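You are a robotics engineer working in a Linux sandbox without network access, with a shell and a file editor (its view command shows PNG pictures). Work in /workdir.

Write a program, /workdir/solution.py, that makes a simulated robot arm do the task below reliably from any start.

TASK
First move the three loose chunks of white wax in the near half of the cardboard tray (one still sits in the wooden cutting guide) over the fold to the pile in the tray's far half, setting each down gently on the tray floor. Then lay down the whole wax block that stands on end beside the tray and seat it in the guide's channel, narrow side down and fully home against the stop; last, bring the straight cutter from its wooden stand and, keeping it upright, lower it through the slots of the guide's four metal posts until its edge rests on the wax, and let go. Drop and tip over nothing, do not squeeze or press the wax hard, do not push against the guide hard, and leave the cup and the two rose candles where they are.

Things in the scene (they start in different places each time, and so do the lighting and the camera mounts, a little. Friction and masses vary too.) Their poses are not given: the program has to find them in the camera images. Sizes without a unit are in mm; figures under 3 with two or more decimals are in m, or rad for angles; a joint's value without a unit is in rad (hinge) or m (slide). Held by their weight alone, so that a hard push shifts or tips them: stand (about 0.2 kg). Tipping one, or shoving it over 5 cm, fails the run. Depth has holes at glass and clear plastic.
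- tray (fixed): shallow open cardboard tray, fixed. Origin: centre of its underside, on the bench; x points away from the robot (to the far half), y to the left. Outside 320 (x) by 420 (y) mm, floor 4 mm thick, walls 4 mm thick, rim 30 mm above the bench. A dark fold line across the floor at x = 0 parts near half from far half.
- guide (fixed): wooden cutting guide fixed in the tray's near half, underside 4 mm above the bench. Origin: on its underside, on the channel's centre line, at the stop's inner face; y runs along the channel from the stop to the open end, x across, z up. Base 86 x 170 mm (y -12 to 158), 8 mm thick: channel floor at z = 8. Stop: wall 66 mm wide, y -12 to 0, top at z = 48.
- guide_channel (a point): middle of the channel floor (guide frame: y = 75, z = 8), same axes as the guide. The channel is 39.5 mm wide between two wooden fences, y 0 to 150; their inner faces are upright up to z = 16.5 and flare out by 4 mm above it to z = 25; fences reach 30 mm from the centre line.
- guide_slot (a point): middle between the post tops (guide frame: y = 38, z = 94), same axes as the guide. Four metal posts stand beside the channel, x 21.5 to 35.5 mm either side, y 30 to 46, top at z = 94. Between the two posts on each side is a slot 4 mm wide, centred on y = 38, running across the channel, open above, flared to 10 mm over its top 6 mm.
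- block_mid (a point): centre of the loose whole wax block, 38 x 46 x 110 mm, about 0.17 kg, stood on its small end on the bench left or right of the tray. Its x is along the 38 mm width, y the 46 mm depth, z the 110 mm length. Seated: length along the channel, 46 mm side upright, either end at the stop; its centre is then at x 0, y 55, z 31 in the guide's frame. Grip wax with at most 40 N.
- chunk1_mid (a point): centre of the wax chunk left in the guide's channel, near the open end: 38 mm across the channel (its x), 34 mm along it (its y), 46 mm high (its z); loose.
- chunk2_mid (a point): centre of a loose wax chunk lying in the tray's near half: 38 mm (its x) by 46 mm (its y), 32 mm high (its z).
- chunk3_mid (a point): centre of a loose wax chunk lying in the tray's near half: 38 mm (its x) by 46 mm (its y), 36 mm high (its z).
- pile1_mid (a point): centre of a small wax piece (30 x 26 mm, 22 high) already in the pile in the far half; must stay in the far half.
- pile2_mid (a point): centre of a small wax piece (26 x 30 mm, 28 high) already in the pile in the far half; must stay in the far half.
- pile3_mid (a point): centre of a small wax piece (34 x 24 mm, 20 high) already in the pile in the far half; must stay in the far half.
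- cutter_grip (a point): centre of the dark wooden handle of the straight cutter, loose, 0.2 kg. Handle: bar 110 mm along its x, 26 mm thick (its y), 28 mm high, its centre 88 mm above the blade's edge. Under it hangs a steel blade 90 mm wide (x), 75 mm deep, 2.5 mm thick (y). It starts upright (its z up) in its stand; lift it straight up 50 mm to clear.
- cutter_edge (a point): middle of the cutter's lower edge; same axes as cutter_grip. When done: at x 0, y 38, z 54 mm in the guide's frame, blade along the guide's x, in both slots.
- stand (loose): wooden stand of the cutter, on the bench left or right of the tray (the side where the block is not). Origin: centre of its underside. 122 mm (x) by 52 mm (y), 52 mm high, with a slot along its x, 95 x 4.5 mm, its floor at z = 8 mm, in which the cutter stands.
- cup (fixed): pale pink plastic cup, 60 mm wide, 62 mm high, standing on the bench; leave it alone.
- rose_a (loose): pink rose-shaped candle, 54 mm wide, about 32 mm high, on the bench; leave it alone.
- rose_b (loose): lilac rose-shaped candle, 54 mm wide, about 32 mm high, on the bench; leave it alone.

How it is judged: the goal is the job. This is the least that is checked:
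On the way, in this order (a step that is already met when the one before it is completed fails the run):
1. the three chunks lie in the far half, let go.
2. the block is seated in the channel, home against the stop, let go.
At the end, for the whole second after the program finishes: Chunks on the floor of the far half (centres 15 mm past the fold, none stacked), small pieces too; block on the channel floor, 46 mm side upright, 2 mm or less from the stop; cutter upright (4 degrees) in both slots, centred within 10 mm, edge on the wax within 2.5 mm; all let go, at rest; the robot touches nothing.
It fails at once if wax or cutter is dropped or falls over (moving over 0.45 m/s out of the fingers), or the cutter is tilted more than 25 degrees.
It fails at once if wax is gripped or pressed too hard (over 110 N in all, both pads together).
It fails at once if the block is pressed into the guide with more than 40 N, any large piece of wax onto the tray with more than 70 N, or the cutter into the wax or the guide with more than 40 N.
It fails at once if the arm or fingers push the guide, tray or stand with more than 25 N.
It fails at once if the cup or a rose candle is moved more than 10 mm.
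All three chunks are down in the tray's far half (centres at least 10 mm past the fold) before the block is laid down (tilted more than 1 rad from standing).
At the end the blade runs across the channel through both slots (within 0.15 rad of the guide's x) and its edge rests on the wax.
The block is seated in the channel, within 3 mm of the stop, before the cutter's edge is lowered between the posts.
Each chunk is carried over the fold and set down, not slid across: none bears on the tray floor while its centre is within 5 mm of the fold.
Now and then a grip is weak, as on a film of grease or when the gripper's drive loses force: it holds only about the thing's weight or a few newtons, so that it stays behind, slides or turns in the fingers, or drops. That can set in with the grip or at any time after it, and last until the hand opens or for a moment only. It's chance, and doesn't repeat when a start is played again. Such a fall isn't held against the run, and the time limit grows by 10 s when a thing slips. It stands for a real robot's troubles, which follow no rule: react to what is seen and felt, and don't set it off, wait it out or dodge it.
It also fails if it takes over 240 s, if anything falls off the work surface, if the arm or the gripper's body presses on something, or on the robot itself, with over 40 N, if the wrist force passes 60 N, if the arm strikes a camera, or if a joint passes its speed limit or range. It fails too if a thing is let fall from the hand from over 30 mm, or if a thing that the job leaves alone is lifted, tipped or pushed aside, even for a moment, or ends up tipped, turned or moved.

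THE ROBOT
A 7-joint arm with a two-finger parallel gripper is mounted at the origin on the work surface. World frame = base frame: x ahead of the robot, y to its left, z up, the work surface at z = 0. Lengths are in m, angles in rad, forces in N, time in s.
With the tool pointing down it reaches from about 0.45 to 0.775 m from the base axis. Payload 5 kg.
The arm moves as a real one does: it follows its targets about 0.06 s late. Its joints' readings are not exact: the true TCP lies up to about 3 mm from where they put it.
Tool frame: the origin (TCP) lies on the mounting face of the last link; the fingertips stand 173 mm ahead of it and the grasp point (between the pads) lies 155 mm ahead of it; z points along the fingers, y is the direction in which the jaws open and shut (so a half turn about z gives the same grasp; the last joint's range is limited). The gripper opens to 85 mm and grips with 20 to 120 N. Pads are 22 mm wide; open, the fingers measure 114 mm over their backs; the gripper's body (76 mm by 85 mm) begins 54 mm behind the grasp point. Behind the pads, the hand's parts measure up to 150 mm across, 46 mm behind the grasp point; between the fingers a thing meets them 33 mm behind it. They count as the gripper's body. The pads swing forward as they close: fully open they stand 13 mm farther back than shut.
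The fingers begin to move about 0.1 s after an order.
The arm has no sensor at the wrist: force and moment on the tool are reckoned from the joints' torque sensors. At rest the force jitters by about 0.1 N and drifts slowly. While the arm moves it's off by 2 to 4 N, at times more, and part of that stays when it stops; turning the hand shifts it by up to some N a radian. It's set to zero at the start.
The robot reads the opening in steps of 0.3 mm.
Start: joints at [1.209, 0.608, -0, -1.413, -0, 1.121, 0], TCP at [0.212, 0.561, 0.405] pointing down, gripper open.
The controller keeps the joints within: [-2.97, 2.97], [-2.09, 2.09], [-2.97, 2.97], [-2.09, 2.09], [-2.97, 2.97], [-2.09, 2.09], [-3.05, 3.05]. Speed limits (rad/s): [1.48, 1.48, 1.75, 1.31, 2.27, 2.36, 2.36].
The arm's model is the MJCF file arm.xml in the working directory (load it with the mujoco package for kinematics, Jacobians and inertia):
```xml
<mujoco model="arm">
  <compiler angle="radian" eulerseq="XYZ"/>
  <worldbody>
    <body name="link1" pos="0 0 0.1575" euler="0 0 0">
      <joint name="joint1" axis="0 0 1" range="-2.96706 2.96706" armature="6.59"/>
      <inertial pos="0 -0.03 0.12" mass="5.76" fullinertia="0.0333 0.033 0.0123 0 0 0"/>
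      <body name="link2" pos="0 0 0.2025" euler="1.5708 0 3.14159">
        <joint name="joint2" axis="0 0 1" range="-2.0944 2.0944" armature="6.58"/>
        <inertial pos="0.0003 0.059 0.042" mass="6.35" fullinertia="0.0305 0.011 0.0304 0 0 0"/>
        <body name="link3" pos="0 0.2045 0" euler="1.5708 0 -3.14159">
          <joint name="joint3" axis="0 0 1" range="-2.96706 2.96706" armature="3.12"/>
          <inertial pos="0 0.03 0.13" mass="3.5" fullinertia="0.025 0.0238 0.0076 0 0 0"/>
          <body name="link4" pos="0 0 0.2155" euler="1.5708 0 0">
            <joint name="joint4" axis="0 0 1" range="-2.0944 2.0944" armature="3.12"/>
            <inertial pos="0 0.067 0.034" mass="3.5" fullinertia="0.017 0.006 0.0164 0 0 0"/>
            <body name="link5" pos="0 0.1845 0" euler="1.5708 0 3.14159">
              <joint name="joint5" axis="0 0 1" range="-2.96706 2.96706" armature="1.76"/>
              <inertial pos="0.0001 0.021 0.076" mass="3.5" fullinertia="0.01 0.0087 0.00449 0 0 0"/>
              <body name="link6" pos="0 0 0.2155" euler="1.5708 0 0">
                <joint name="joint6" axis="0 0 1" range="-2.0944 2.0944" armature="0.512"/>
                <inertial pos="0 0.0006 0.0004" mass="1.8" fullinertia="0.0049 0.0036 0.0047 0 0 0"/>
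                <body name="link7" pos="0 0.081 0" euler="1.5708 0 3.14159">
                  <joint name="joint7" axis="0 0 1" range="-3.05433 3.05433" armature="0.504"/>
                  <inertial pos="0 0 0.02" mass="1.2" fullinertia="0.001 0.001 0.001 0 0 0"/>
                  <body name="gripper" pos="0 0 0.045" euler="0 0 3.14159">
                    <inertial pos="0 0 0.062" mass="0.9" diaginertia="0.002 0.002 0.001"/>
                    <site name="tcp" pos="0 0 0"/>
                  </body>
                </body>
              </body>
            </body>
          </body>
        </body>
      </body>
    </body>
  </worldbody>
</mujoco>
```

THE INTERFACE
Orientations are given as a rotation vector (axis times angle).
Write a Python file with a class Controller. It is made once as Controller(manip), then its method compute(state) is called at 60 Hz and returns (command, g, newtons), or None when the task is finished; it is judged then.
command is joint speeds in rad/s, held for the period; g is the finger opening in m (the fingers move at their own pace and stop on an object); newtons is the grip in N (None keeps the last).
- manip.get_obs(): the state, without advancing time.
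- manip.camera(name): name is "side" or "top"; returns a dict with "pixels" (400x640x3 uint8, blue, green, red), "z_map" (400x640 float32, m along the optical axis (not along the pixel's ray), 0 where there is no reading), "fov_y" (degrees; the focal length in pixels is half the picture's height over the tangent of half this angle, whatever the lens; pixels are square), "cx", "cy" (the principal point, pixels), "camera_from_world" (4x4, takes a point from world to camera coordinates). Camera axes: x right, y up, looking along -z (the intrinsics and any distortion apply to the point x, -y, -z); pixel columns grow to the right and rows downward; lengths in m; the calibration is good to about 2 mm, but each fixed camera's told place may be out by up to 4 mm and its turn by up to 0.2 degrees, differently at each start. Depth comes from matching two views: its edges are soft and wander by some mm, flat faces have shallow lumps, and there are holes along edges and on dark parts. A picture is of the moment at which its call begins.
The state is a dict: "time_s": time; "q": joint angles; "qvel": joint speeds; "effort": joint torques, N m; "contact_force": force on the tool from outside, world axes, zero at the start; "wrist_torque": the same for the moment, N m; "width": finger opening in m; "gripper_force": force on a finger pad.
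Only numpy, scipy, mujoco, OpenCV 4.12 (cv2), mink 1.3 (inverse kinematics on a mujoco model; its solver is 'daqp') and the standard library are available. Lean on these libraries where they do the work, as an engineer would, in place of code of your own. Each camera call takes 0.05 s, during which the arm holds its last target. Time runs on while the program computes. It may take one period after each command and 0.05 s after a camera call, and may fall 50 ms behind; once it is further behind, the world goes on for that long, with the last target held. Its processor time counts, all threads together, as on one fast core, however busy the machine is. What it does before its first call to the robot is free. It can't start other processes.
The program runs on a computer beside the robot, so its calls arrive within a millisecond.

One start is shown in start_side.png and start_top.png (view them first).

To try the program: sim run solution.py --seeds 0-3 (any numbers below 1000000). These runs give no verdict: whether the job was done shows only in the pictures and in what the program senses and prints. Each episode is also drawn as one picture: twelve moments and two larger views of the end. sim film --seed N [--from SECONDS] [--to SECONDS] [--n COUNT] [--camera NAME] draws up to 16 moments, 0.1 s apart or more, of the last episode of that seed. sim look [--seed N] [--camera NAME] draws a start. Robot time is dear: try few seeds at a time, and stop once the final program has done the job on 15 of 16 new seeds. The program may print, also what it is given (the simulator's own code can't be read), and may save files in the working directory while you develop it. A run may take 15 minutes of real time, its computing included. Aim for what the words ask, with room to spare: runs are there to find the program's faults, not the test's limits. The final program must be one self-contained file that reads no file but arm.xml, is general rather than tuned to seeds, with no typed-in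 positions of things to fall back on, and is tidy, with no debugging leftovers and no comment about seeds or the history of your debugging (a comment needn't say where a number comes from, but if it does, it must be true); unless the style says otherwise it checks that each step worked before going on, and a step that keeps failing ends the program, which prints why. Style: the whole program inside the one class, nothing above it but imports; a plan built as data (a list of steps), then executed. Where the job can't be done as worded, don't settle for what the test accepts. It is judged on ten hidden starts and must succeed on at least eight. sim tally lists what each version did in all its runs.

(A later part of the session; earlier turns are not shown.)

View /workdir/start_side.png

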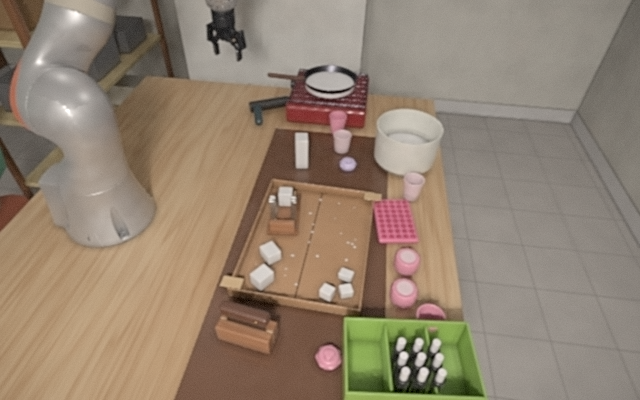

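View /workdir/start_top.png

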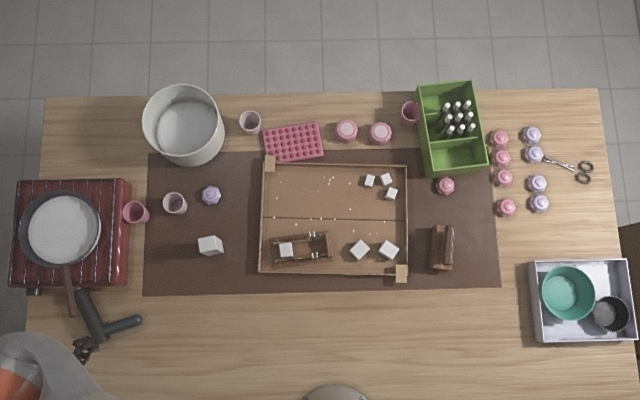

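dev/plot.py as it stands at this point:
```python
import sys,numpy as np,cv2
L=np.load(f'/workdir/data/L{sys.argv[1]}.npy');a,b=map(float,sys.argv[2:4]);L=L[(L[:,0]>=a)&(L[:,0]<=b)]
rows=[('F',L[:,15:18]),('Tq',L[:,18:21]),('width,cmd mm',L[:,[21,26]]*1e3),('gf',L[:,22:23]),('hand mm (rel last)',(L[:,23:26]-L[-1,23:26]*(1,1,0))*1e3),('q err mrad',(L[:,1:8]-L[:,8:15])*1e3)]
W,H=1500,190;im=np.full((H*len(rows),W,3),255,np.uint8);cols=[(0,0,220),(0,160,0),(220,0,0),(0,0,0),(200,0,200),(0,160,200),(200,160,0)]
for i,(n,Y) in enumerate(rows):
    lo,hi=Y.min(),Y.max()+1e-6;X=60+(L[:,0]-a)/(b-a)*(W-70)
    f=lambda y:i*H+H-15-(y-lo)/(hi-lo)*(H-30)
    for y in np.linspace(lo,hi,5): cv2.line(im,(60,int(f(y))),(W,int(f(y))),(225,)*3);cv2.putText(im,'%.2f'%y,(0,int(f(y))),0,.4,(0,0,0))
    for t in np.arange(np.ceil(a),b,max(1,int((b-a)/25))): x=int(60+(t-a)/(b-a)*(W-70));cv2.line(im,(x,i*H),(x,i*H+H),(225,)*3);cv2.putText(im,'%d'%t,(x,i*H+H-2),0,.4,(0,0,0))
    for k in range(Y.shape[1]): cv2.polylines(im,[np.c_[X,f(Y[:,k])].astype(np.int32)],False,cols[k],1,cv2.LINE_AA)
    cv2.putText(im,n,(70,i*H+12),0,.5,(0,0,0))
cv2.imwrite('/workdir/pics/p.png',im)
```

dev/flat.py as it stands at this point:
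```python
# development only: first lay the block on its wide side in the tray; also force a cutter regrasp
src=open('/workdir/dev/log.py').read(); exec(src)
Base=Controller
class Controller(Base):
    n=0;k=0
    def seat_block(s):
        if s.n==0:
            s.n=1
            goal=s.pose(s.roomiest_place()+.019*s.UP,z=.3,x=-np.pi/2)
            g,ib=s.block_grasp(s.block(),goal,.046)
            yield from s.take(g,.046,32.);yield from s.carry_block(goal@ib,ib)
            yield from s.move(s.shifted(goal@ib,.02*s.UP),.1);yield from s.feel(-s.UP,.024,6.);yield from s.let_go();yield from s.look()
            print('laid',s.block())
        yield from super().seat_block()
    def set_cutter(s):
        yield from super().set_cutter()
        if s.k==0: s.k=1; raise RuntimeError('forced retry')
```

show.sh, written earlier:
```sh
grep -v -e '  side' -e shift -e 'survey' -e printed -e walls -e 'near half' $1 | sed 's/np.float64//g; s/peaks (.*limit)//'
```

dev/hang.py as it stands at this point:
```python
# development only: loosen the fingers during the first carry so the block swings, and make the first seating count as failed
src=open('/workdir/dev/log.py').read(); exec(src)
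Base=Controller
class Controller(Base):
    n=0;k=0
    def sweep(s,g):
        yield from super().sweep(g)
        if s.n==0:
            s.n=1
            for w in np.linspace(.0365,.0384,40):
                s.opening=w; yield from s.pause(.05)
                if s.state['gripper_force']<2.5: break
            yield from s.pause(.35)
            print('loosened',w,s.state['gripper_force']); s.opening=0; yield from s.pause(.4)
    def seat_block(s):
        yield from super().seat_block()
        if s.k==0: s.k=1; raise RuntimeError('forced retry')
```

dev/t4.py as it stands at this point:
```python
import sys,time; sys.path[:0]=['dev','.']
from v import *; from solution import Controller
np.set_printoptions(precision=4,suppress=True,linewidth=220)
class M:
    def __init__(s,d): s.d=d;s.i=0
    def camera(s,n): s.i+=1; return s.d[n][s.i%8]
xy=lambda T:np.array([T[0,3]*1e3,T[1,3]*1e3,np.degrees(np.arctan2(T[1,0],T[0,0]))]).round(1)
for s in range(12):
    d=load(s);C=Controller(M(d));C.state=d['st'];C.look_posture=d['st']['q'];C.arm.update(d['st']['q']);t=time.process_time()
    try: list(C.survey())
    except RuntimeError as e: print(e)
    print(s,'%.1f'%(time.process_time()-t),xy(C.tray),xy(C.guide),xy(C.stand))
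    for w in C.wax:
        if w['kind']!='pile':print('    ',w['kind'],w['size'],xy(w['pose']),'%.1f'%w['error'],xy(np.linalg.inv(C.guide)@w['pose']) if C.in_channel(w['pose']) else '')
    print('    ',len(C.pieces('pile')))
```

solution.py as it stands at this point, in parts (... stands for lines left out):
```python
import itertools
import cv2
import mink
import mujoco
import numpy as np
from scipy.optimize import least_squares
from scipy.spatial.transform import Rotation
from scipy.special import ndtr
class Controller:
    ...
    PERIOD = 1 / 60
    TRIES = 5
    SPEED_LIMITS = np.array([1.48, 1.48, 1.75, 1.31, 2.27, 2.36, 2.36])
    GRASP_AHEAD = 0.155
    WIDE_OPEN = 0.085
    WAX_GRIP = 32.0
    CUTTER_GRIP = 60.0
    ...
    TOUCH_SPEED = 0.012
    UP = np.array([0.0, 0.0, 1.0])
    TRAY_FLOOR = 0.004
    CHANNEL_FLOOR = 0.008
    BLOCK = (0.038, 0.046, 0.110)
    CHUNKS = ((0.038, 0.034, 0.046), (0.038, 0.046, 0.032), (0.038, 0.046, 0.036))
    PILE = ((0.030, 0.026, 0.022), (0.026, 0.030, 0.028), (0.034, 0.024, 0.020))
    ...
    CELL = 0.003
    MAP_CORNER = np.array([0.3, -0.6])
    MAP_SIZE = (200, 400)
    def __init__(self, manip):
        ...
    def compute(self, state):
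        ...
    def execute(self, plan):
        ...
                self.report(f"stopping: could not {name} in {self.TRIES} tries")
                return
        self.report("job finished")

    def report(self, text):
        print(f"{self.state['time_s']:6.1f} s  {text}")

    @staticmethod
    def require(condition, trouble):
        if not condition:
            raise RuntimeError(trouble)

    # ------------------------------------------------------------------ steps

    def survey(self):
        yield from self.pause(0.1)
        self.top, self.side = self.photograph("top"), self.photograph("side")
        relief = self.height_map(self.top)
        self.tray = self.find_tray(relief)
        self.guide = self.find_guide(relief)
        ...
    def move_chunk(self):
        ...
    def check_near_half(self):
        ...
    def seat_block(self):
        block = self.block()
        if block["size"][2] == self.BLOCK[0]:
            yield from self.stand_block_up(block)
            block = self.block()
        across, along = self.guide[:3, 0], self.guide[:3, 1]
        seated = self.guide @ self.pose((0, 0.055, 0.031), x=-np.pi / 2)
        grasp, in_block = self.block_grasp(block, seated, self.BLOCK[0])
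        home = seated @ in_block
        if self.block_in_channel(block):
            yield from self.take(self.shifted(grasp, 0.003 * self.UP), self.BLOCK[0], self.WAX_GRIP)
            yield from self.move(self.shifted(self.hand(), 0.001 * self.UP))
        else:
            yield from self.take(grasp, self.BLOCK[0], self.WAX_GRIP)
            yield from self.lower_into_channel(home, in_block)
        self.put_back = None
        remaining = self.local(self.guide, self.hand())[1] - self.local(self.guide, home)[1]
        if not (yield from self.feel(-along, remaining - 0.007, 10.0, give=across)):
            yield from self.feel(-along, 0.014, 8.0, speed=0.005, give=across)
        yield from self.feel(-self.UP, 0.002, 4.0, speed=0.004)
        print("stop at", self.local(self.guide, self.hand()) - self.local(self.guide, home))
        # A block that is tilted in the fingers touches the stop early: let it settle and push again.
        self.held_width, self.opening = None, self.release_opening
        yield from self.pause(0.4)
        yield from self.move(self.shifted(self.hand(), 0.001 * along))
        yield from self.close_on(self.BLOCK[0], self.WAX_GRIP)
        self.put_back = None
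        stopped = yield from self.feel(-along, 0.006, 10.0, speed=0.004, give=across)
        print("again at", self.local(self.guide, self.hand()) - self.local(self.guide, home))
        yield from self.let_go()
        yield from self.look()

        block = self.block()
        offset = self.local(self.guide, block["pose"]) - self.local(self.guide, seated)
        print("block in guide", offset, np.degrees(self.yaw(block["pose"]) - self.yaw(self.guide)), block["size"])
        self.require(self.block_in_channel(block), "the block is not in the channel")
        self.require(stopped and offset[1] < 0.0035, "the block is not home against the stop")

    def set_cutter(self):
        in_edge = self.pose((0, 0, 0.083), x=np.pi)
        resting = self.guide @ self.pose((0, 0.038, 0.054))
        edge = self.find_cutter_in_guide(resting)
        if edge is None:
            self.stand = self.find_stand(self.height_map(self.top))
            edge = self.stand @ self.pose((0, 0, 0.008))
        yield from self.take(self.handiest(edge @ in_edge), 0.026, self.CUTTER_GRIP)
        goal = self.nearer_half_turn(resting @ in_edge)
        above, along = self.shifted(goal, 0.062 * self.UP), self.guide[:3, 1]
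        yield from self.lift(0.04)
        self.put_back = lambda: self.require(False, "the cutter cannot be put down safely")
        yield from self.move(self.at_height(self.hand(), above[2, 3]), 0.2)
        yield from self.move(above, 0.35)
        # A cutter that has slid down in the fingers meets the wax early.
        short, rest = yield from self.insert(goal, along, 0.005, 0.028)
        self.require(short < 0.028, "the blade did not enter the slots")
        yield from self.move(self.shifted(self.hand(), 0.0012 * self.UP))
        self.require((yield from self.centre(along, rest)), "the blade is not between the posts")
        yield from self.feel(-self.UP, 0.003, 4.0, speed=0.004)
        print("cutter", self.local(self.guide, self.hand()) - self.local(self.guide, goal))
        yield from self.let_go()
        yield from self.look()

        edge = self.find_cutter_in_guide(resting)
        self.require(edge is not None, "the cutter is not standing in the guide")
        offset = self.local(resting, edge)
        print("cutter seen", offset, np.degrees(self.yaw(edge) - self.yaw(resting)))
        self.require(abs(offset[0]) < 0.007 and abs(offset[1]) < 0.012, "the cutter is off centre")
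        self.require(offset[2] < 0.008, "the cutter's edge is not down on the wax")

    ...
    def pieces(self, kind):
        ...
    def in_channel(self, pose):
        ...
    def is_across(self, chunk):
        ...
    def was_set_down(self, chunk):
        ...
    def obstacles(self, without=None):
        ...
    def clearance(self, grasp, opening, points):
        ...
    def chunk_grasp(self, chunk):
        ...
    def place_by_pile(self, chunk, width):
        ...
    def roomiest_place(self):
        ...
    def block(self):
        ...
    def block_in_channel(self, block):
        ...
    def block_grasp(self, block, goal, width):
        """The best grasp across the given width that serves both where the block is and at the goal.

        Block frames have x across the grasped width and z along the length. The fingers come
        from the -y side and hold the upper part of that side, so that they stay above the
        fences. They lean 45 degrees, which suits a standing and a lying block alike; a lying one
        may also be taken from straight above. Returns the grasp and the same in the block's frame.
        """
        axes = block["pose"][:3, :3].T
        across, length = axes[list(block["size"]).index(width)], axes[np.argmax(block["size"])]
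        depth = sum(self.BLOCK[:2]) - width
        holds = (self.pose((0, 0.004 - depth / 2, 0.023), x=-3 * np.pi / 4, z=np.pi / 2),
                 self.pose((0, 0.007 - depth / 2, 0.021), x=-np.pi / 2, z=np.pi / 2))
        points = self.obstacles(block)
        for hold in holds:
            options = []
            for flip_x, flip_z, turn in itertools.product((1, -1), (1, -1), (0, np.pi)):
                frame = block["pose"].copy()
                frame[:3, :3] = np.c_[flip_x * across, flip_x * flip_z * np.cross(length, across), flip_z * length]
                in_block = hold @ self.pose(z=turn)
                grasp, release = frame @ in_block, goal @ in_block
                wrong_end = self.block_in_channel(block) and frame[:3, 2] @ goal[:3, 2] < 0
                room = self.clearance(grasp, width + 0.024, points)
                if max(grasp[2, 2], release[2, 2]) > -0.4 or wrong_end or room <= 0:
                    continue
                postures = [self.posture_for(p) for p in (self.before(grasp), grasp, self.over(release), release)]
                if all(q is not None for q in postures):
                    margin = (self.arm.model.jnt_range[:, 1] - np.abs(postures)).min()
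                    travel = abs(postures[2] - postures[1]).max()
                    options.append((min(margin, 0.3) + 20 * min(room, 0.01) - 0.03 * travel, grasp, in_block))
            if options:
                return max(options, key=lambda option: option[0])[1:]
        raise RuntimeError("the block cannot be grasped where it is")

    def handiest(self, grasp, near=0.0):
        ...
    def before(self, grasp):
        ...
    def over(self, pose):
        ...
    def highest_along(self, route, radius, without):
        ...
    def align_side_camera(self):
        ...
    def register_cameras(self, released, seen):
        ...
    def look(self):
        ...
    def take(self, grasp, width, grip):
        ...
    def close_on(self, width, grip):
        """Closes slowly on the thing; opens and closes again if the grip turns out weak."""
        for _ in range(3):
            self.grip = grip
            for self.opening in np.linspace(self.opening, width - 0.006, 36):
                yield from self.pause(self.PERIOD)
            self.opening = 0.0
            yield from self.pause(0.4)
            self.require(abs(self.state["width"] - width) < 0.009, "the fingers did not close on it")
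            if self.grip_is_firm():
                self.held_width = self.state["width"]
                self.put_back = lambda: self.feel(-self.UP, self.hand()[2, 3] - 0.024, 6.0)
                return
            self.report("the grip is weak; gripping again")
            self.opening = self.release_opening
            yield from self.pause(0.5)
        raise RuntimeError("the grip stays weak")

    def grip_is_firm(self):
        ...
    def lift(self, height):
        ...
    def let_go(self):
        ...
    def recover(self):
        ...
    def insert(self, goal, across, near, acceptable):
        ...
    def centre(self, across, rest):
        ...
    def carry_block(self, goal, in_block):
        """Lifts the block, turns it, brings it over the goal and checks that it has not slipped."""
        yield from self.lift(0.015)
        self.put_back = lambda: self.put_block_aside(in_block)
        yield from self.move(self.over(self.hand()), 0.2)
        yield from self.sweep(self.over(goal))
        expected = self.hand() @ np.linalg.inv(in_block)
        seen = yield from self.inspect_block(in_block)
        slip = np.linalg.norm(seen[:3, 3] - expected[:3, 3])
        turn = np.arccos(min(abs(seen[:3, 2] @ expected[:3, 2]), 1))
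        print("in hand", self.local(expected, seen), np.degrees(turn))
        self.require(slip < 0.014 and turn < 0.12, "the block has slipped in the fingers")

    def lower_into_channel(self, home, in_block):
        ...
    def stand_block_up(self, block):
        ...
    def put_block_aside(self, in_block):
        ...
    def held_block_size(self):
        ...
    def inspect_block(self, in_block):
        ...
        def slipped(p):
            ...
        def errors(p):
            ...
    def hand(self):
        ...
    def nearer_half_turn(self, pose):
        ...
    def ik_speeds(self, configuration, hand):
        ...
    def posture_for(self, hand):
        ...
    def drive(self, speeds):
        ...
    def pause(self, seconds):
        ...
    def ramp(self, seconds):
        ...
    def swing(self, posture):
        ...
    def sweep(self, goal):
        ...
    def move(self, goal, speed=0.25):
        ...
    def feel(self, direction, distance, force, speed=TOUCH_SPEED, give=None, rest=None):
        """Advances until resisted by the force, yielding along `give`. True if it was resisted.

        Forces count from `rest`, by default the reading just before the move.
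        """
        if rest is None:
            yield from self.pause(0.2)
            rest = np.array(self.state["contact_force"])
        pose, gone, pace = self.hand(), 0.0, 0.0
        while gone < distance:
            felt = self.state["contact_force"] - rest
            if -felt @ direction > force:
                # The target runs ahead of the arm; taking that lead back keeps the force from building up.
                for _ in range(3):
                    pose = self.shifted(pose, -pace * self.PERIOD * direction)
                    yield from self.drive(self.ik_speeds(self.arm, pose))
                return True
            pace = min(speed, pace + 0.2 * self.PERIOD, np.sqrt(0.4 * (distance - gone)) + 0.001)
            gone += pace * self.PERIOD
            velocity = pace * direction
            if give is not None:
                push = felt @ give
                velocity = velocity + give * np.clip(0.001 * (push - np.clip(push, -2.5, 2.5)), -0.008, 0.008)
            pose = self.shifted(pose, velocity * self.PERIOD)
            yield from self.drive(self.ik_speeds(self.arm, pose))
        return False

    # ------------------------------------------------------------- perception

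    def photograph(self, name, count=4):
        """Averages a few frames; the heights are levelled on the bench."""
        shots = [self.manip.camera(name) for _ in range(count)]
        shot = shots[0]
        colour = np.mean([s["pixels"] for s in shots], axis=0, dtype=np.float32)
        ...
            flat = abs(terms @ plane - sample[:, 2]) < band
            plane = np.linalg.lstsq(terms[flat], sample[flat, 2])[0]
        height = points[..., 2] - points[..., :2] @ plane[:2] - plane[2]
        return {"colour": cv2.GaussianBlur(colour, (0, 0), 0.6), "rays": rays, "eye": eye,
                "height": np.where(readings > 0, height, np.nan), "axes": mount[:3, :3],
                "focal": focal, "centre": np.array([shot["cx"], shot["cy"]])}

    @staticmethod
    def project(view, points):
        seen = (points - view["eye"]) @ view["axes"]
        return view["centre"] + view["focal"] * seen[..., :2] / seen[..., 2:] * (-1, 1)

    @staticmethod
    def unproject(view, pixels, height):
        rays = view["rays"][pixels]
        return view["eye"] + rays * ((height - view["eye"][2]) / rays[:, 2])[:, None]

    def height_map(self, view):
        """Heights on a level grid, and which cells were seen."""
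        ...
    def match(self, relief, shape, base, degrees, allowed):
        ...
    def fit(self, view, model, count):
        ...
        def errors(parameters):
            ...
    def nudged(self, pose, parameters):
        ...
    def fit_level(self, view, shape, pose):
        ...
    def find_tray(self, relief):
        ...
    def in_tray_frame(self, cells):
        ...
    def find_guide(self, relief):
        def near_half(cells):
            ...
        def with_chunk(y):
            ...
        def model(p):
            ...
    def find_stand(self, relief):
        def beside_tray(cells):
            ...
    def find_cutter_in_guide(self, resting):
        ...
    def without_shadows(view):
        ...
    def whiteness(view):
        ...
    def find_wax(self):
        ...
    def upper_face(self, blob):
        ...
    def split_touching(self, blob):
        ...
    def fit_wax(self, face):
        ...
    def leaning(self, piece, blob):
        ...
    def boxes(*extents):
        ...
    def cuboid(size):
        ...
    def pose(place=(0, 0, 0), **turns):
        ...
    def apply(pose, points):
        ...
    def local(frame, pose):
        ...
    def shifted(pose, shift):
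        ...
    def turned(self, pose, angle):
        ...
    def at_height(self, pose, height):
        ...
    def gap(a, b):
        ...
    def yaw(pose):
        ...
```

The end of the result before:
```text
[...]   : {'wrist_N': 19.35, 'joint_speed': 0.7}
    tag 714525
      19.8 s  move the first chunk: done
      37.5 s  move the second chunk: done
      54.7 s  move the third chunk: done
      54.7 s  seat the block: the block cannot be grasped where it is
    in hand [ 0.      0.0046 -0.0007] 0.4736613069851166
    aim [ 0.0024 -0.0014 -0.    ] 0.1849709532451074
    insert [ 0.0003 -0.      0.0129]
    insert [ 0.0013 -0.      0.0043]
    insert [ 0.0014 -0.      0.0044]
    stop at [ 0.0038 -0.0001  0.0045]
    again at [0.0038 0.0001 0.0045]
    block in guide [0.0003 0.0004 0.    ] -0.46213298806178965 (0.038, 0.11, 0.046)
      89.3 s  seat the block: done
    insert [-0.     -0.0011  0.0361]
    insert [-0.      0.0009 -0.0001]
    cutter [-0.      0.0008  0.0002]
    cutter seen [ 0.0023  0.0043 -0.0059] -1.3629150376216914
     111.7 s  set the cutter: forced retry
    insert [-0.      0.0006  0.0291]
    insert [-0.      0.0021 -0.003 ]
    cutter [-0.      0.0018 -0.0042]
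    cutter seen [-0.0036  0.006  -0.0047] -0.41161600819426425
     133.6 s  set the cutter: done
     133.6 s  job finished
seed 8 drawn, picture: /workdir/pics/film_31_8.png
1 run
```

```bash
cd /workdir; sim film --seed 7 --from 65 --to 95 --n 16; python dev/plot.py 348575 64 97
```

View /workdir/pics/p.png

```text
picture: /workdir/pics/part_0_7.png
```

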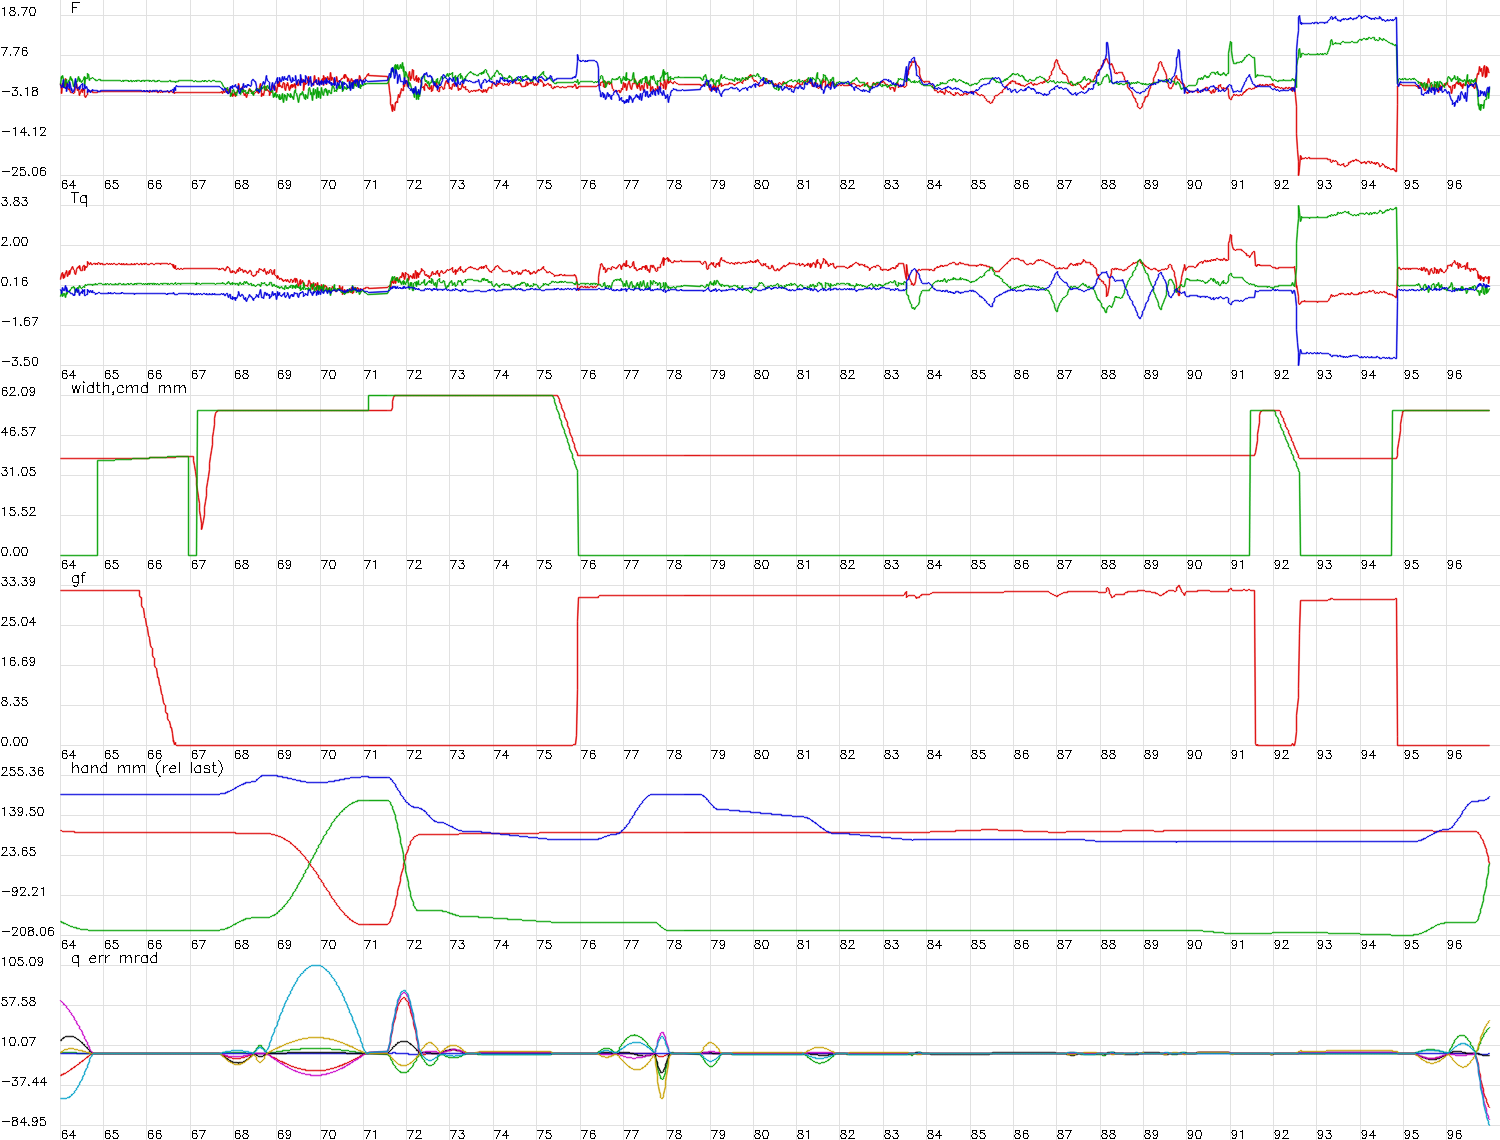

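View /workdir/pics/part_0_7.png

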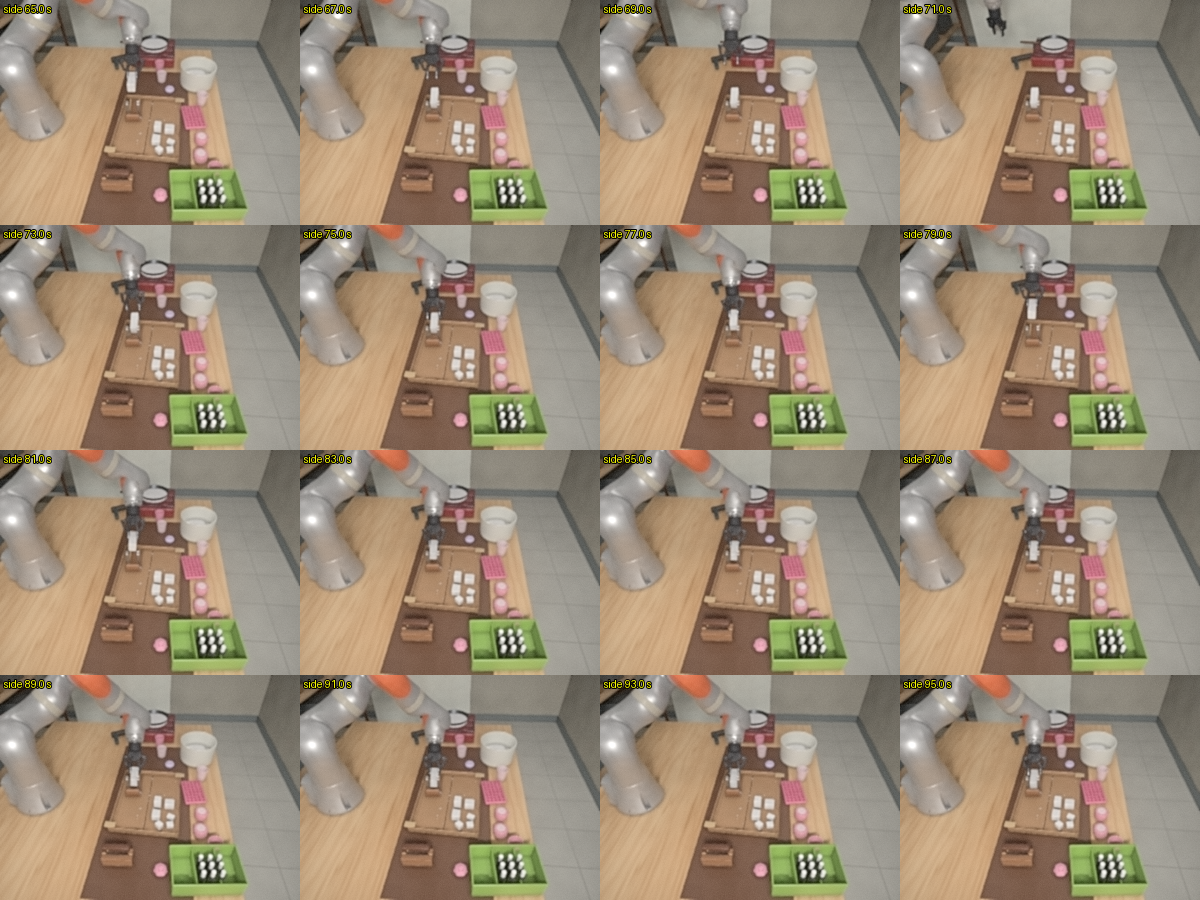

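```bash
cd /workdir; python - <<'E'
exec(open('dev/ed.py').read())
sec("        holds = (self.pose((0, 0.004","        points = self.obstacles(block)","")
rep('''        for hold in holds:
''','''        for lean in np.radians((45, 58, 33, 90)):
            hold = self.pose((0, 0.004 - depth / 2, 0.023), x=lean - np.pi, z=np.pi / 2)
''')
rep('''They lean 45 degrees, which suits a standing and a lying block alike; a lying one
        may also be taken from straight above. Returns the grasp and the same in the block's frame.''','''They lean 45 degrees, which suits a standing and a lying block alike, or at another
        angle where that is not possible. Returns the grasp and the same in the block's frame.''')
rep('''        # A block that is tilted in''','''        remaining = self.local(self.guide, self.hand())[1] - self.local(self.guide, home)[1]
        self.require(remaining < 0.012, "the block caught before the stop")
        # A block that is tilted in''')
sec("        for _ in range(3):\n            self.grip = grip","            self.require(abs(self.state[\"width\"] - width)",'''        self.grip = grip
        for _ in range(3):
            pose, rest = self.hand(), np.array(self.state["contact_force"])
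            for self.opening in np.r_[np.linspace(self.opening, width - 0.006, 45), np.zeros(24)]:
                velocity = self.yielding(self.state["contact_force"] - rest, pose[:3, 1])
                pose = self.shifted(pose, velocity * self.PERIOD)
                yield from self.drive(self.ik_speeds(self.arm, pose))
''')
rep('"""Closes slowly on the thing; opens and closes again if the grip turns out weak."""','"""Closes slowly on the thing, yielding sideways; opens and closes again if the grip is weak."""')
sec('''            velocity = pace * direction
''','''            pose = self.shifted(pose, velocity * self.PERIOD)
            yield from self.drive(self.ik_speeds(self.arm, pose))
        return False''','''            velocity = pace * direction + (0 if give is None else self.yielding(felt, give))
''')
rep('''    # ------------------------------------------------------------- perception''','''    @staticmethod
    def yielding(felt, axis):
        """The velocity that gives way to a force along an axis, ignoring the reading's noise."""
        push = felt @ axis
        return axis * np.clip(0.001 * (push - np.clip(push, -2.5, 2.5)), -0.008, 0.008)

    # ------------------------------------------------------------- perception''')
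rep('''            edge = self.stand @ self.pose((0, 0, 0.008))
''','''            edge = self.stand @ self.pose((0, 0, 0.008))
        elif edge[2, 3] < resting[2, 3] + 0.008:
            edge = resting @ self.pose((self.local(resting, edge)[0], 0, 0))
''')
rep("self.feel(-self.UP, 0.003, 4.0, speed=0.004)\n        print(\"cutter\"","self.feel(-self.UP, 0.006, 4.0, speed=0.004)\n        print(\"cutter\"")
save()
E
cat > dev/drop.py <<'E'
# development only: open the fingers in mid-air at random moments
src=open('/workdir/dev/log.py').read(); exec(src)
Base=Controller
class Controller(Base):
    due=None;left={'c':1,'b':1};kind=None;until=0;rng=np.random.default_rng()
    def move_chunk(s): s.kind='c';yield from super().move_chunk()
    def seat_block(s): s.kind='b';print('block',s.block()['size'],s.block()['flat'],s.block()['pose'][:3,3],s.block()['pose'][:3,2]);yield from super().seat_block()
    def set_cutter(s): s.kind=None;yield from s.pause(.1)
    def lift(s,h):
        yield from super().lift(h)
        if s.left.get(s.kind) and (s.kind=='b' or len(s.cleared)==2 or s.rng.random()<.4):
            s.left[s.kind]-=1;s.due=s.state['time_s']+s.rng.uniform(.3,3.6)
    def compute(s,st):
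        r=super().compute(st)
        if s.due and st['time_s']>s.due: print('DROP',st['time_s'],s.hand()[:3,3]);s.due=None;s.until=st['time_s']+.3
        if r and st['time_s']<s.until: r=(r[0],.044,r[2])
        return r
E
cat > dev/hang.py <<'E'
# development only: loosen the fingers during the first carry so the block swings
src=open('/workdir/dev/log.py').read(); exec(src)
Base=Controller
class Controller(Base):
    n=0
    def sweep(s,g):
        yield from super().sweep(g)
        if s.n==0:
            s.n=1;s.opening=.0374
            for i in range(150):
                s.opening+=np.clip((s.state['gripper_force']-3.)*6e-7,-1e-5,1e-5); yield from s.pause(1/60)
            print('loosened',s.opening,s.state['gripper_force'])
    def set_cutter(s): yield from s.pause(.1)
E
sim run dev/drop.py --seeds 14-17 > dev/r3.txt; sim run dev/hang.py --seeds 7 >> dev/r3.txt; sh dev/show.sh dev/r3.txt
```

```text
seed 14: ran (111.86 s, 5.96 s of it while the program computed)
  : {'wrist_N': 16.5, 'joint_speed': 0.8}
    tag 659646
      19.9 s  move the first chunk: done
      38.8 s  move the second chunk: done
    DROP 48.5583 [0.619  0.0179 0.111 ]
      49.1 s  move the third chunk: it slipped out of the fingers
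      68.2 s  move the third chunk: done
    block (0.046, 0.038, 0.11) True [0.4921 0.3249 0.055 ] [0. 0. 1.]
    DROP 76.3917 [0.4953 0.313  0.2   ]
      76.9 s  seat the block: it slipped out of the fingers
    block (0.11, 0.038, 0.046) True [0.5984 0.3417 0.023 ] [0. 0. 1.]
    in hand [0.     0.0034 0.0022] 0.10648197118817967
    aim [ 0.003  0.001 -0.   ] 0.1798537489889831
    insert [-0.0002 -0.      0.0025]
    stop at [ 0.0021 -0.0009  0.0029]
    again at [ 0.002  -0.0007  0.0029]
    block in guide [-0.0003 -0.0011  0.    ] -0.7036518255939561 (0.038, 0.11, 0.046)
     109.9 s  seat the block: done
     110.6 s  set the cutter: done
     110.6 s  job finished
seed 15: ran (131.0 s, 5.37 s of it while the program computed)
  : {'wrist_N': 20.24, 'joint_speed': 0.71}
    tag 146936
    DROP 11.875 [ 0.6149 -0.0992  0.062 ]
      12.4 s  move the first chunk: it slipped out of the fingers
      34.2 s  move the first chunk: done
      52.4 s  move the second chunk: done
      69.8 s  move the third chunk: done
    block (0.038, 0.046, 0.11) True [0.4928 0.3323 0.055 ] [0. 0. 1.]
    DROP 77.375 [0.4971 0.3138 0.1431]
      77.9 s  seat the block: it slipped out of the fingers
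    block (0.038, 0.11, 0.046) False [0.5222 0.2679 0.037 ] [0.1894 0.3113 0.9312]
    in hand [ 0.     -0.0001 -0.0007] 4.059885312790464
    aim [ 0.      0.0043 -0.    ] 0.19281017377635426
    insert [ 0.     -0.      0.0119]
    insert [ 0.003  -0.      0.0101]
    insert [ 0.0055 -0.      0.0016]
    stop at [0.0055 0.0526 0.0018]
     106.6 s  seat the block: the block caught before the stop
    block (0.11, 0.038, 0.046) True [0.5035 0.131  0.035 ] [0. 0. 1.]
    stop at [ 0.0001 -0.0006  0.0038]
    again at [ 0.0001 -0.0004  0.0038]
    block in guide [-0.0013 -0.0003  0.    ] 89.12148213100822 (0.11, 0.038, 0.046)
     129.1 s  seat the block: done
     129.7 s  set the cutter: done
     129.7 s  job finished
seed 16: ran (117.01 s, 5.64 s of it while the program computed)
  : {'wrist_N': 16.4, 'joint_speed': 0.7}
    tag 752489
      19.5 s  move the first chunk: done
      38.7 s  move the second chunk: done
      45.1 s  the grip is weak; gripping again
    DROP 50.675 [ 0.6167 -0.0081  0.113 ]
      51.2 s  move the third chunk: it slipped out of the fingers
      61.6 s  the grip is weak; gripping again
      73.8 s  move the third chunk: done
    block (0.038, 0.046, 0.11) True [0.4764 0.3292 0.055 ] [0. 0. 1.]
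    DROP 81.0417 [0.479  0.3104 0.1299]
      81.6 s  seat the block: it slipped out of the fingers
    block (0.038, 0.11, 0.046) True [0.4936 0.2669 0.023 ] [0. 0. 1.]
    in hand [-0.      0.0028  0.0022] 0.9289140115148184
    aim [ 0.0013 -0.001  -0.    ] 0.19658577182985817
    insert [ 0.     -0.     -0.0001]
    stop at [ 0.0013 -0.0011  0.0001]
    again at [ 0.0013 -0.0008  0.0001]
    block in guide [-0.0003 -0.0009  0.    ] 0.022110952580820704 (0.038, 0.11, 0.046)
     115.1 s  seat the block: done
     115.7 s  set the cutter: done
     115.7 s  job finished
seed 17: ran (106.01 s, 5.44 s of it while the program computed)
  : {'wrist_N': 14.46, 'joint_speed': 0.7}
    tag 431065
      19.7 s  move the first chunk: done
      39.3 s  move the second chunk: done
    DROP 48.175 [0.6247 0.0729 0.113 ]
      48.7 s  move the third chunk: it slipped out of the fingers
      68.0 s  move the third chunk: done
    block (0.038, 0.046, 0.11) True [0.5037 0.3131 0.055 ] [0. 0. 1.]
    in hand [-0.      0.0048  0.0025] 3.230191079991972
    aim [ 0.0019  0.0013 -0.    ] 0.18537115281730382
    DROP 78.6417 [0.4887 0.1378 0.1995]
      79.2 s  seat the block: it slipped out of the fingers
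    block (0.038, 0.11, 0.046) True [0.4891 0.1168 0.035 ] [0. 0. 1.]
    stop at [ 0.001  -0.0002  0.0035]
    again at [0.0011 0.0001 0.0035]
    block in guide [-0.0012 -0.0006  0.    ] 0.44475795854239886 (0.038, 0.11, 0.046)
     104.0 s  seat the block: done
     104.7 s  set the cutter: done
     104.7 s  job finished
seed 14 drawn, picture: /workdir/pics/film_35_14.png
seed 15 drawn, picture: /workdir/pics/film_35_15.png
seed 16 drawn, picture: /workdir/pics/film_35_16.png
seed 17 drawn, picture: /workdir/pics/film_35_17.png
4 run
seed 7: ran (90.7 s, 3.92 s of it while the program computed)
  : {'wrist_N': 15.74, 'joint_speed': 0.7}
    tag 348575
      19.2 s  move the first chunk: done
      37.1 s  move the second chunk: done
      54.8 s  move the third chunk: done
    loosened 0.03792567287773353 3.2314175739884377
    in hand [0.     0.0023 0.0024] 1.9144840817889972
    aim [ 0.003   0.0017 -0.    ] 0.17752714975624898
    insert [-0.     -0.      0.0039]
    insert [ 0.0002 -0.      0.0039]
    stop at [0.0032 0.0027 0.0039]
    again at [0.0032 0.0029 0.0039]
    block in guide [0.0004 0.0009 0.    ] -0.46840255556381744 (0.038, 0.11, 0.046)
      88.8 s  seat the block: done
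      89.4 s  set the cutter: done
      89.4 s  job finished
seed 7 drawn, picture: /workdir/pics/film_36_7.png
1 run
```

```bash
cd /workdir; python - <<'E'
exec(open('dev/ed.py').read())
rep("        yield from self.move(self.over(self.hand()), 0.2)\n","        yield from self.move(self.at_height(self.hand(), max(self.hand()[2, 3], 0.14)), 0.2)\n")
save()
E
cat > dev/hang.py <<'E'
# development only: loosen the fingers during the first carry so the block swings
src=open('/workdir/dev/log.py').read(); exec(src)
Base=Controller
class Controller(Base):
    n=0
    def sweep(s,g):
        yield from super().sweep(g)
        if s.n==0:
            s.n=1;s.opening=.0374
            for i in range(180):
                s.opening+=np.clip((s.state['gripper_force']-1.9)*6e-7,-1e-5,1e-5); yield from s.pause(1/60)
            print('loosened',s.opening,s.state['gripper_force'])
    def seat_block(s): print('block',s.block()['size'],s.block()['flat'],s.block()['pose'][:3,3],s.block()['pose'][:3,2]);yield from super().seat_block()
    def set_cutter(s): yield from s.pause(.1)
E
cat > dev/flat.py <<'E'
# development only: first lay the block on its wide side in the tray
src=open('/workdir/dev/log.py').read(); exec(src)
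Base=Controller
class Controller(Base):
    n=0
    def seat_block(s):
        if s.n==0:
            s.n=1
            goal=s.pose(s.roomiest_place()+.019*s.UP,z=.5,x=-np.pi/2)
            g,ib=s.block_grasp(s.block(),goal,.046)
            yield from s.take(g,.046,32.);yield from s.carry_block(goal@ib,ib)
            yield from s.move(s.shifted(goal@ib,.02*s.UP),.1);yield from s.feel(-s.UP,.024,6.);yield from s.let_go();yield from s.look()
        print('block',s.block()['size'],s.block()['flat'],s.block()['pose'][:3,3],s.block()['pose'][:3,2])
        yield from super().seat_block()
    def set_cutter(s): yield from s.pause(.1)
E
(sim run dev/hang.py --seeds 7 > dev/r3.txt; sim run dev/flat.py --seeds 1 >> dev/r3.txt); sh dev/show.sh dev/r3.txt
```

```text
seed 7: ran (75.42 s, 6.0 s of it while the program computed)
  : {'wrist_N': 8.97, 'joint_speed': 0.7}
    tag 348575
      21.7 s  move the first chunk: done
      39.7 s  move the second chunk: done
      57.4 s  move the third chunk: done
    block (0.046, 0.038, 0.11) True [0.5057 0.3221 0.055 ] [0. 0. 1.]
    loosened 0.03799145858542086 0.0
      70.6 s  seat the block: the block was not seen in the fingers
      73.8 s  stopping: could not recover, the block was not seen in the fingers
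seed 7 drawn, picture: /workdir/pics/film_37_7.png
1 run
seed 1: ran (93.24 s, 7.04 s of it while the program computed)
  : {'wrist_N': 18.8, 'joint_speed': 0.7}
    tag 618665
      21.0 s  move the first chunk: done
      40.1 s  move the second chunk: done
      46.3 s  the grip is weak; gripping again
      57.3 s  move the third chunk: done
      57.3 s  seat the block: the block cannot be grasped where it is
    block (0.038, 0.046, 0.11) True [0.4969 0.313  0.055 ] [0. 0. 1.]
    in hand [0.     0.008  0.0047] 1.369216172395849
    aim [ 0.002  -0.0003 -0.    ] 0.18547550532267865
    insert [-0.0006 -0.      0.0139]
    insert [-0.0018 -0.      0.0041]
    insert [-0.0019 -0.      0.0042]
    stop at [0.0003 0.0002 0.0045]
    again at [0.0002 0.0004 0.0045]
    block in guide [-0.0017  0.0007  0.    ] 89.6428548482778 (0.11, 0.038, 0.046)
      91.0 s  seat the block: done
      91.9 s  set the cutter: done
      91.9 s  job finished
seed 1 drawn, picture: /workdir/pics/film_38_1.png
1 run
```

```bash
cd /workdir; cat > dev/t8.py <<'E'
exec(open('dev/t4.py').read().split('for s in range')[0])
import builtins;P=print
d=load(1);C=Controller(M(d));C.state=d['st'];C.look_posture=d['st']['q'];C.arm.update(d['st']['q'])
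builtins.print=lambda *a:0;list(C.survey());builtins.print=P
C.wax=[];rng=np.random.default_rng(0);seated=C.guide@C.pose((0,.055,.031),x=-np.pi/2)
P(C.roomiest_place())
for size in((.038,.046,.11),(.038,.11,.046),(.046,.11,.038)):
  for name,c in(('tray',(.49,-.1)),('left',(.5,.32)),('right',(.5,-.46+.12)),('far',(.63,.12))):
    ok=0;bad=[]
    for k in range(12):
        a=k*np.pi/12;b=dict(kind='block',size=size,flat=True,error=0,pose=C.pose((c[0]+rng.uniform(-.02,.02),c[1]+rng.uniform(-.02,.02),size[2]/2+.004),z=a));C.wax=[b]
        C.stand=C.pose((.5,-.33*np.sign(c[1]) if name in('left','right') else -.33,0))
        try:
            if size[2]==.038: C.block_grasp(b,C.pose(C.roomiest_place()+.055*C.UP,z=C.yaw(C.tray)+np.pi),.046)
            else: C.block_grasp(b,seated,.038)
        except RuntimeError: bad.append(k*15)
    P(size,name,bad)
E
OMP_NUM_THREADS=1 python dev/t8.py
python - <<'E'
s=open('/workdir/dev/flat.py').read().replace("z=.5,","z=-.3,");open('/workdir/dev/flat.py','w').write(s)
E
cat > dev/hang.py <<'E'
# development only: grip the block at another pitch than the program believes
src=open('/workdir/dev/log.py').read(); exec(src)
Base=Controller
class Controller(Base):
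    n=0
    def block_grasp(s,*a):
        g,ib=super().block_grasp(*a)
        if s.n==0:
            s.n=1;g=min((g@s.pose(y=k) for k in(-.6,.6)),key=lambda T:T[2,2])
        return g,ib
    def seat_block(s): print('block',s.block()['size'],s.block()['flat'],s.block()['pose'][:3,3],s.block()['pose'][:3,2]);yield from super().seat_block()
    def set_cutter(s): yield from s.pause(.1)
E
(sim run dev/hang.py --seeds 7 > dev/r3.txt; sim run dev/flat.py --seeds 1 >> dev/r3.txt); sh dev/show.sh dev/r3.txt
```

```text
[ 0.5188 -0.083   0.004 ]
(0.038, 0.046, 0.11) tray []
(0.038, 0.046, 0.11) left []
(0.038, 0.046, 0.11) right []
(0.038, 0.046, 0.11) far []
(0.038, 0.11, 0.046) tray []
(0.038, 0.11, 0.046) left []
(0.038, 0.11, 0.046) right []
(0.038, 0.11, 0.046) far []
(0.046, 0.11, 0.038) tray []
(0.046, 0.11, 0.038) left []
(0.046, 0.11, 0.038) right []
(0.046, 0.11, 0.038) far []
seed 7: ran (113.32 s, 4.82 s of it while the program computed)
  : {'wrist_N': 17.33, 'joint_speed': 0.71}
    tag 348575
      19.9 s  move the first chunk: done
      37.9 s  move the second chunk: done
      55.4 s  move the third chunk: done
    block (0.046, 0.038, 0.11) True [0.5057 0.322  0.055 ] [0. 0. 1.]
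    in hand [0.     0.0126 0.0156] 37.4294495327833
      64.3 s  seat the block: the block has slipped in the fingers
    block (0.038, 0.046, 0.11) True [ 0.5206 -0.1201  0.059 ] [0. 0. 1.]
    in hand [-0.      0.0049  0.004 ] 3.0296821824716744
    aim [ 0.003  -0.0009 -0.    ] 0.177527149756249
    insert [ 0.     -0.      0.0049]
    insert [ 0.0004 -0.      0.0049]
    stop at [0.0034 0.0014 0.0052]
    again at [0.0033 0.0015 0.0052]
    block in guide [0.0006 0.0009 0.    ] -0.2995387810661409 (0.038, 0.11, 0.046)
     111.3 s  seat the block: done
     112.0 s  set the cutter: done
     112.0 s  job finished
seed 7 drawn, picture: /workdir/pics/film_39_7.png
1 run
seed 1: ran (138.72 s, 7.8 s of it while the program computed)
  : {'wrist_N': 31.85, 'joint_speed': 0.71}
    tag 618665
      21.3 s  move the first chunk: done
      40.7 s  move the second chunk: done
      57.0 s  move the third chunk: done
    in hand [0.     0.0088 0.0118] 14.692152267911549
      66.9 s  seat the block: the block has slipped in the fingers
    block (0.11, 0.046, 0.038) True [ 0.4981 -0.0975  0.023 ] [0. 0. 1.]
    in hand [-0.     -0.0057 -0.0077] 3.4538866763984197
    in hand [-0.      0.0073  0.0076] 1.8361273026298874
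    aim [ 0.0023 -0.0024 -0.    ] 0.18547550532267865
    insert [-0.0002 -0.      0.0145]
    insert [-0.0018 -0.      0.0043]
    insert [-0.0018 -0.      0.0046]
    stop at [ 0.0003 -0.0019  0.005 ]
    again at [ 0.0002 -0.0018  0.005 ]
    block in guide [-0.0012  0.0006  0.    ] -0.05112118309548991 (0.038, 0.11, 0.046)
     136.8 s  seat the block: done
     137.4 s  set the cutter: done
     137.4 s  job finished
seed 1 drawn, picture: /workdir/pics/film_40_1.png
1 run
```

```bash
cd /workdir; cat > dev/peaks.py <<'E'
import numpy as np,sys
from scipy.ndimage import median_filter,uniform_filter1d
for t in sys.argv[1:]:
    L=np.load(f'data/L{t}.npy');F=uniform_filter1d(L[:,15:18],2,axis=0);n=np.linalg.norm(F-median_filter(F,(301,1)),axis=1);o=[]
    for _ in range(4):
        i=n.argmax();o.append('%.0fN@%.1f z%.0f w%.0f'%(n[i],L[i,0],L[i,25]*1e3,L[i,21]*1e3));n[max(0,i-60):i+60]=0
    print(t,o,'gf',L[L[:,21]>.03,22].max().round(0))
E
python dev/peaks.py 618665 348575 659646 146936 752489 431065 714525; python dev/plot.py 618665 62 84
```

View /workdir/pics/p.png

```text
618665 ['48N@65.3 z173 w46', '24N@46.6 z60 w37', '19N@76.6 z91 w46', '18N@132.4 z59 w37'] gf 45.0
348575 ['19N@98.2 z59 w37', '18N@108.5 z59 w37', '17N@99.8 z59 w37', '13N@9.5 z34 w37'] gf 34.0
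659646 ['17N@105.5 z57 w37', '17N@96.2 z56 w37', '15N@9.8 z36 w37', '12N@103.3 z57 w37'] gf 39.0
146936 ['19N@116.3 z57 w38', '16N@100.5 z67 w39', '13N@124.7 z58 w37', '12N@23.3 z36 w37'] gf 34.0
752489 ['19N@101.5 z54 w37', '17N@110.7 z54 w37', '16N@44.7 z60 w37', '13N@46.4 z60 w37'] gf 40.0
431065 ['16N@99.6 z58 w37', '14N@90.1 z57 w38', '13N@45.2 z60 w37', '12N@9.7 z36 w37'] gf 33.0
714525 ['22N@106.9 z141 w25', '22N@118.3 z136 w26', '18N@76.0 z58 w37', '17N@86.3 z58 w37'] gf 34.0
```

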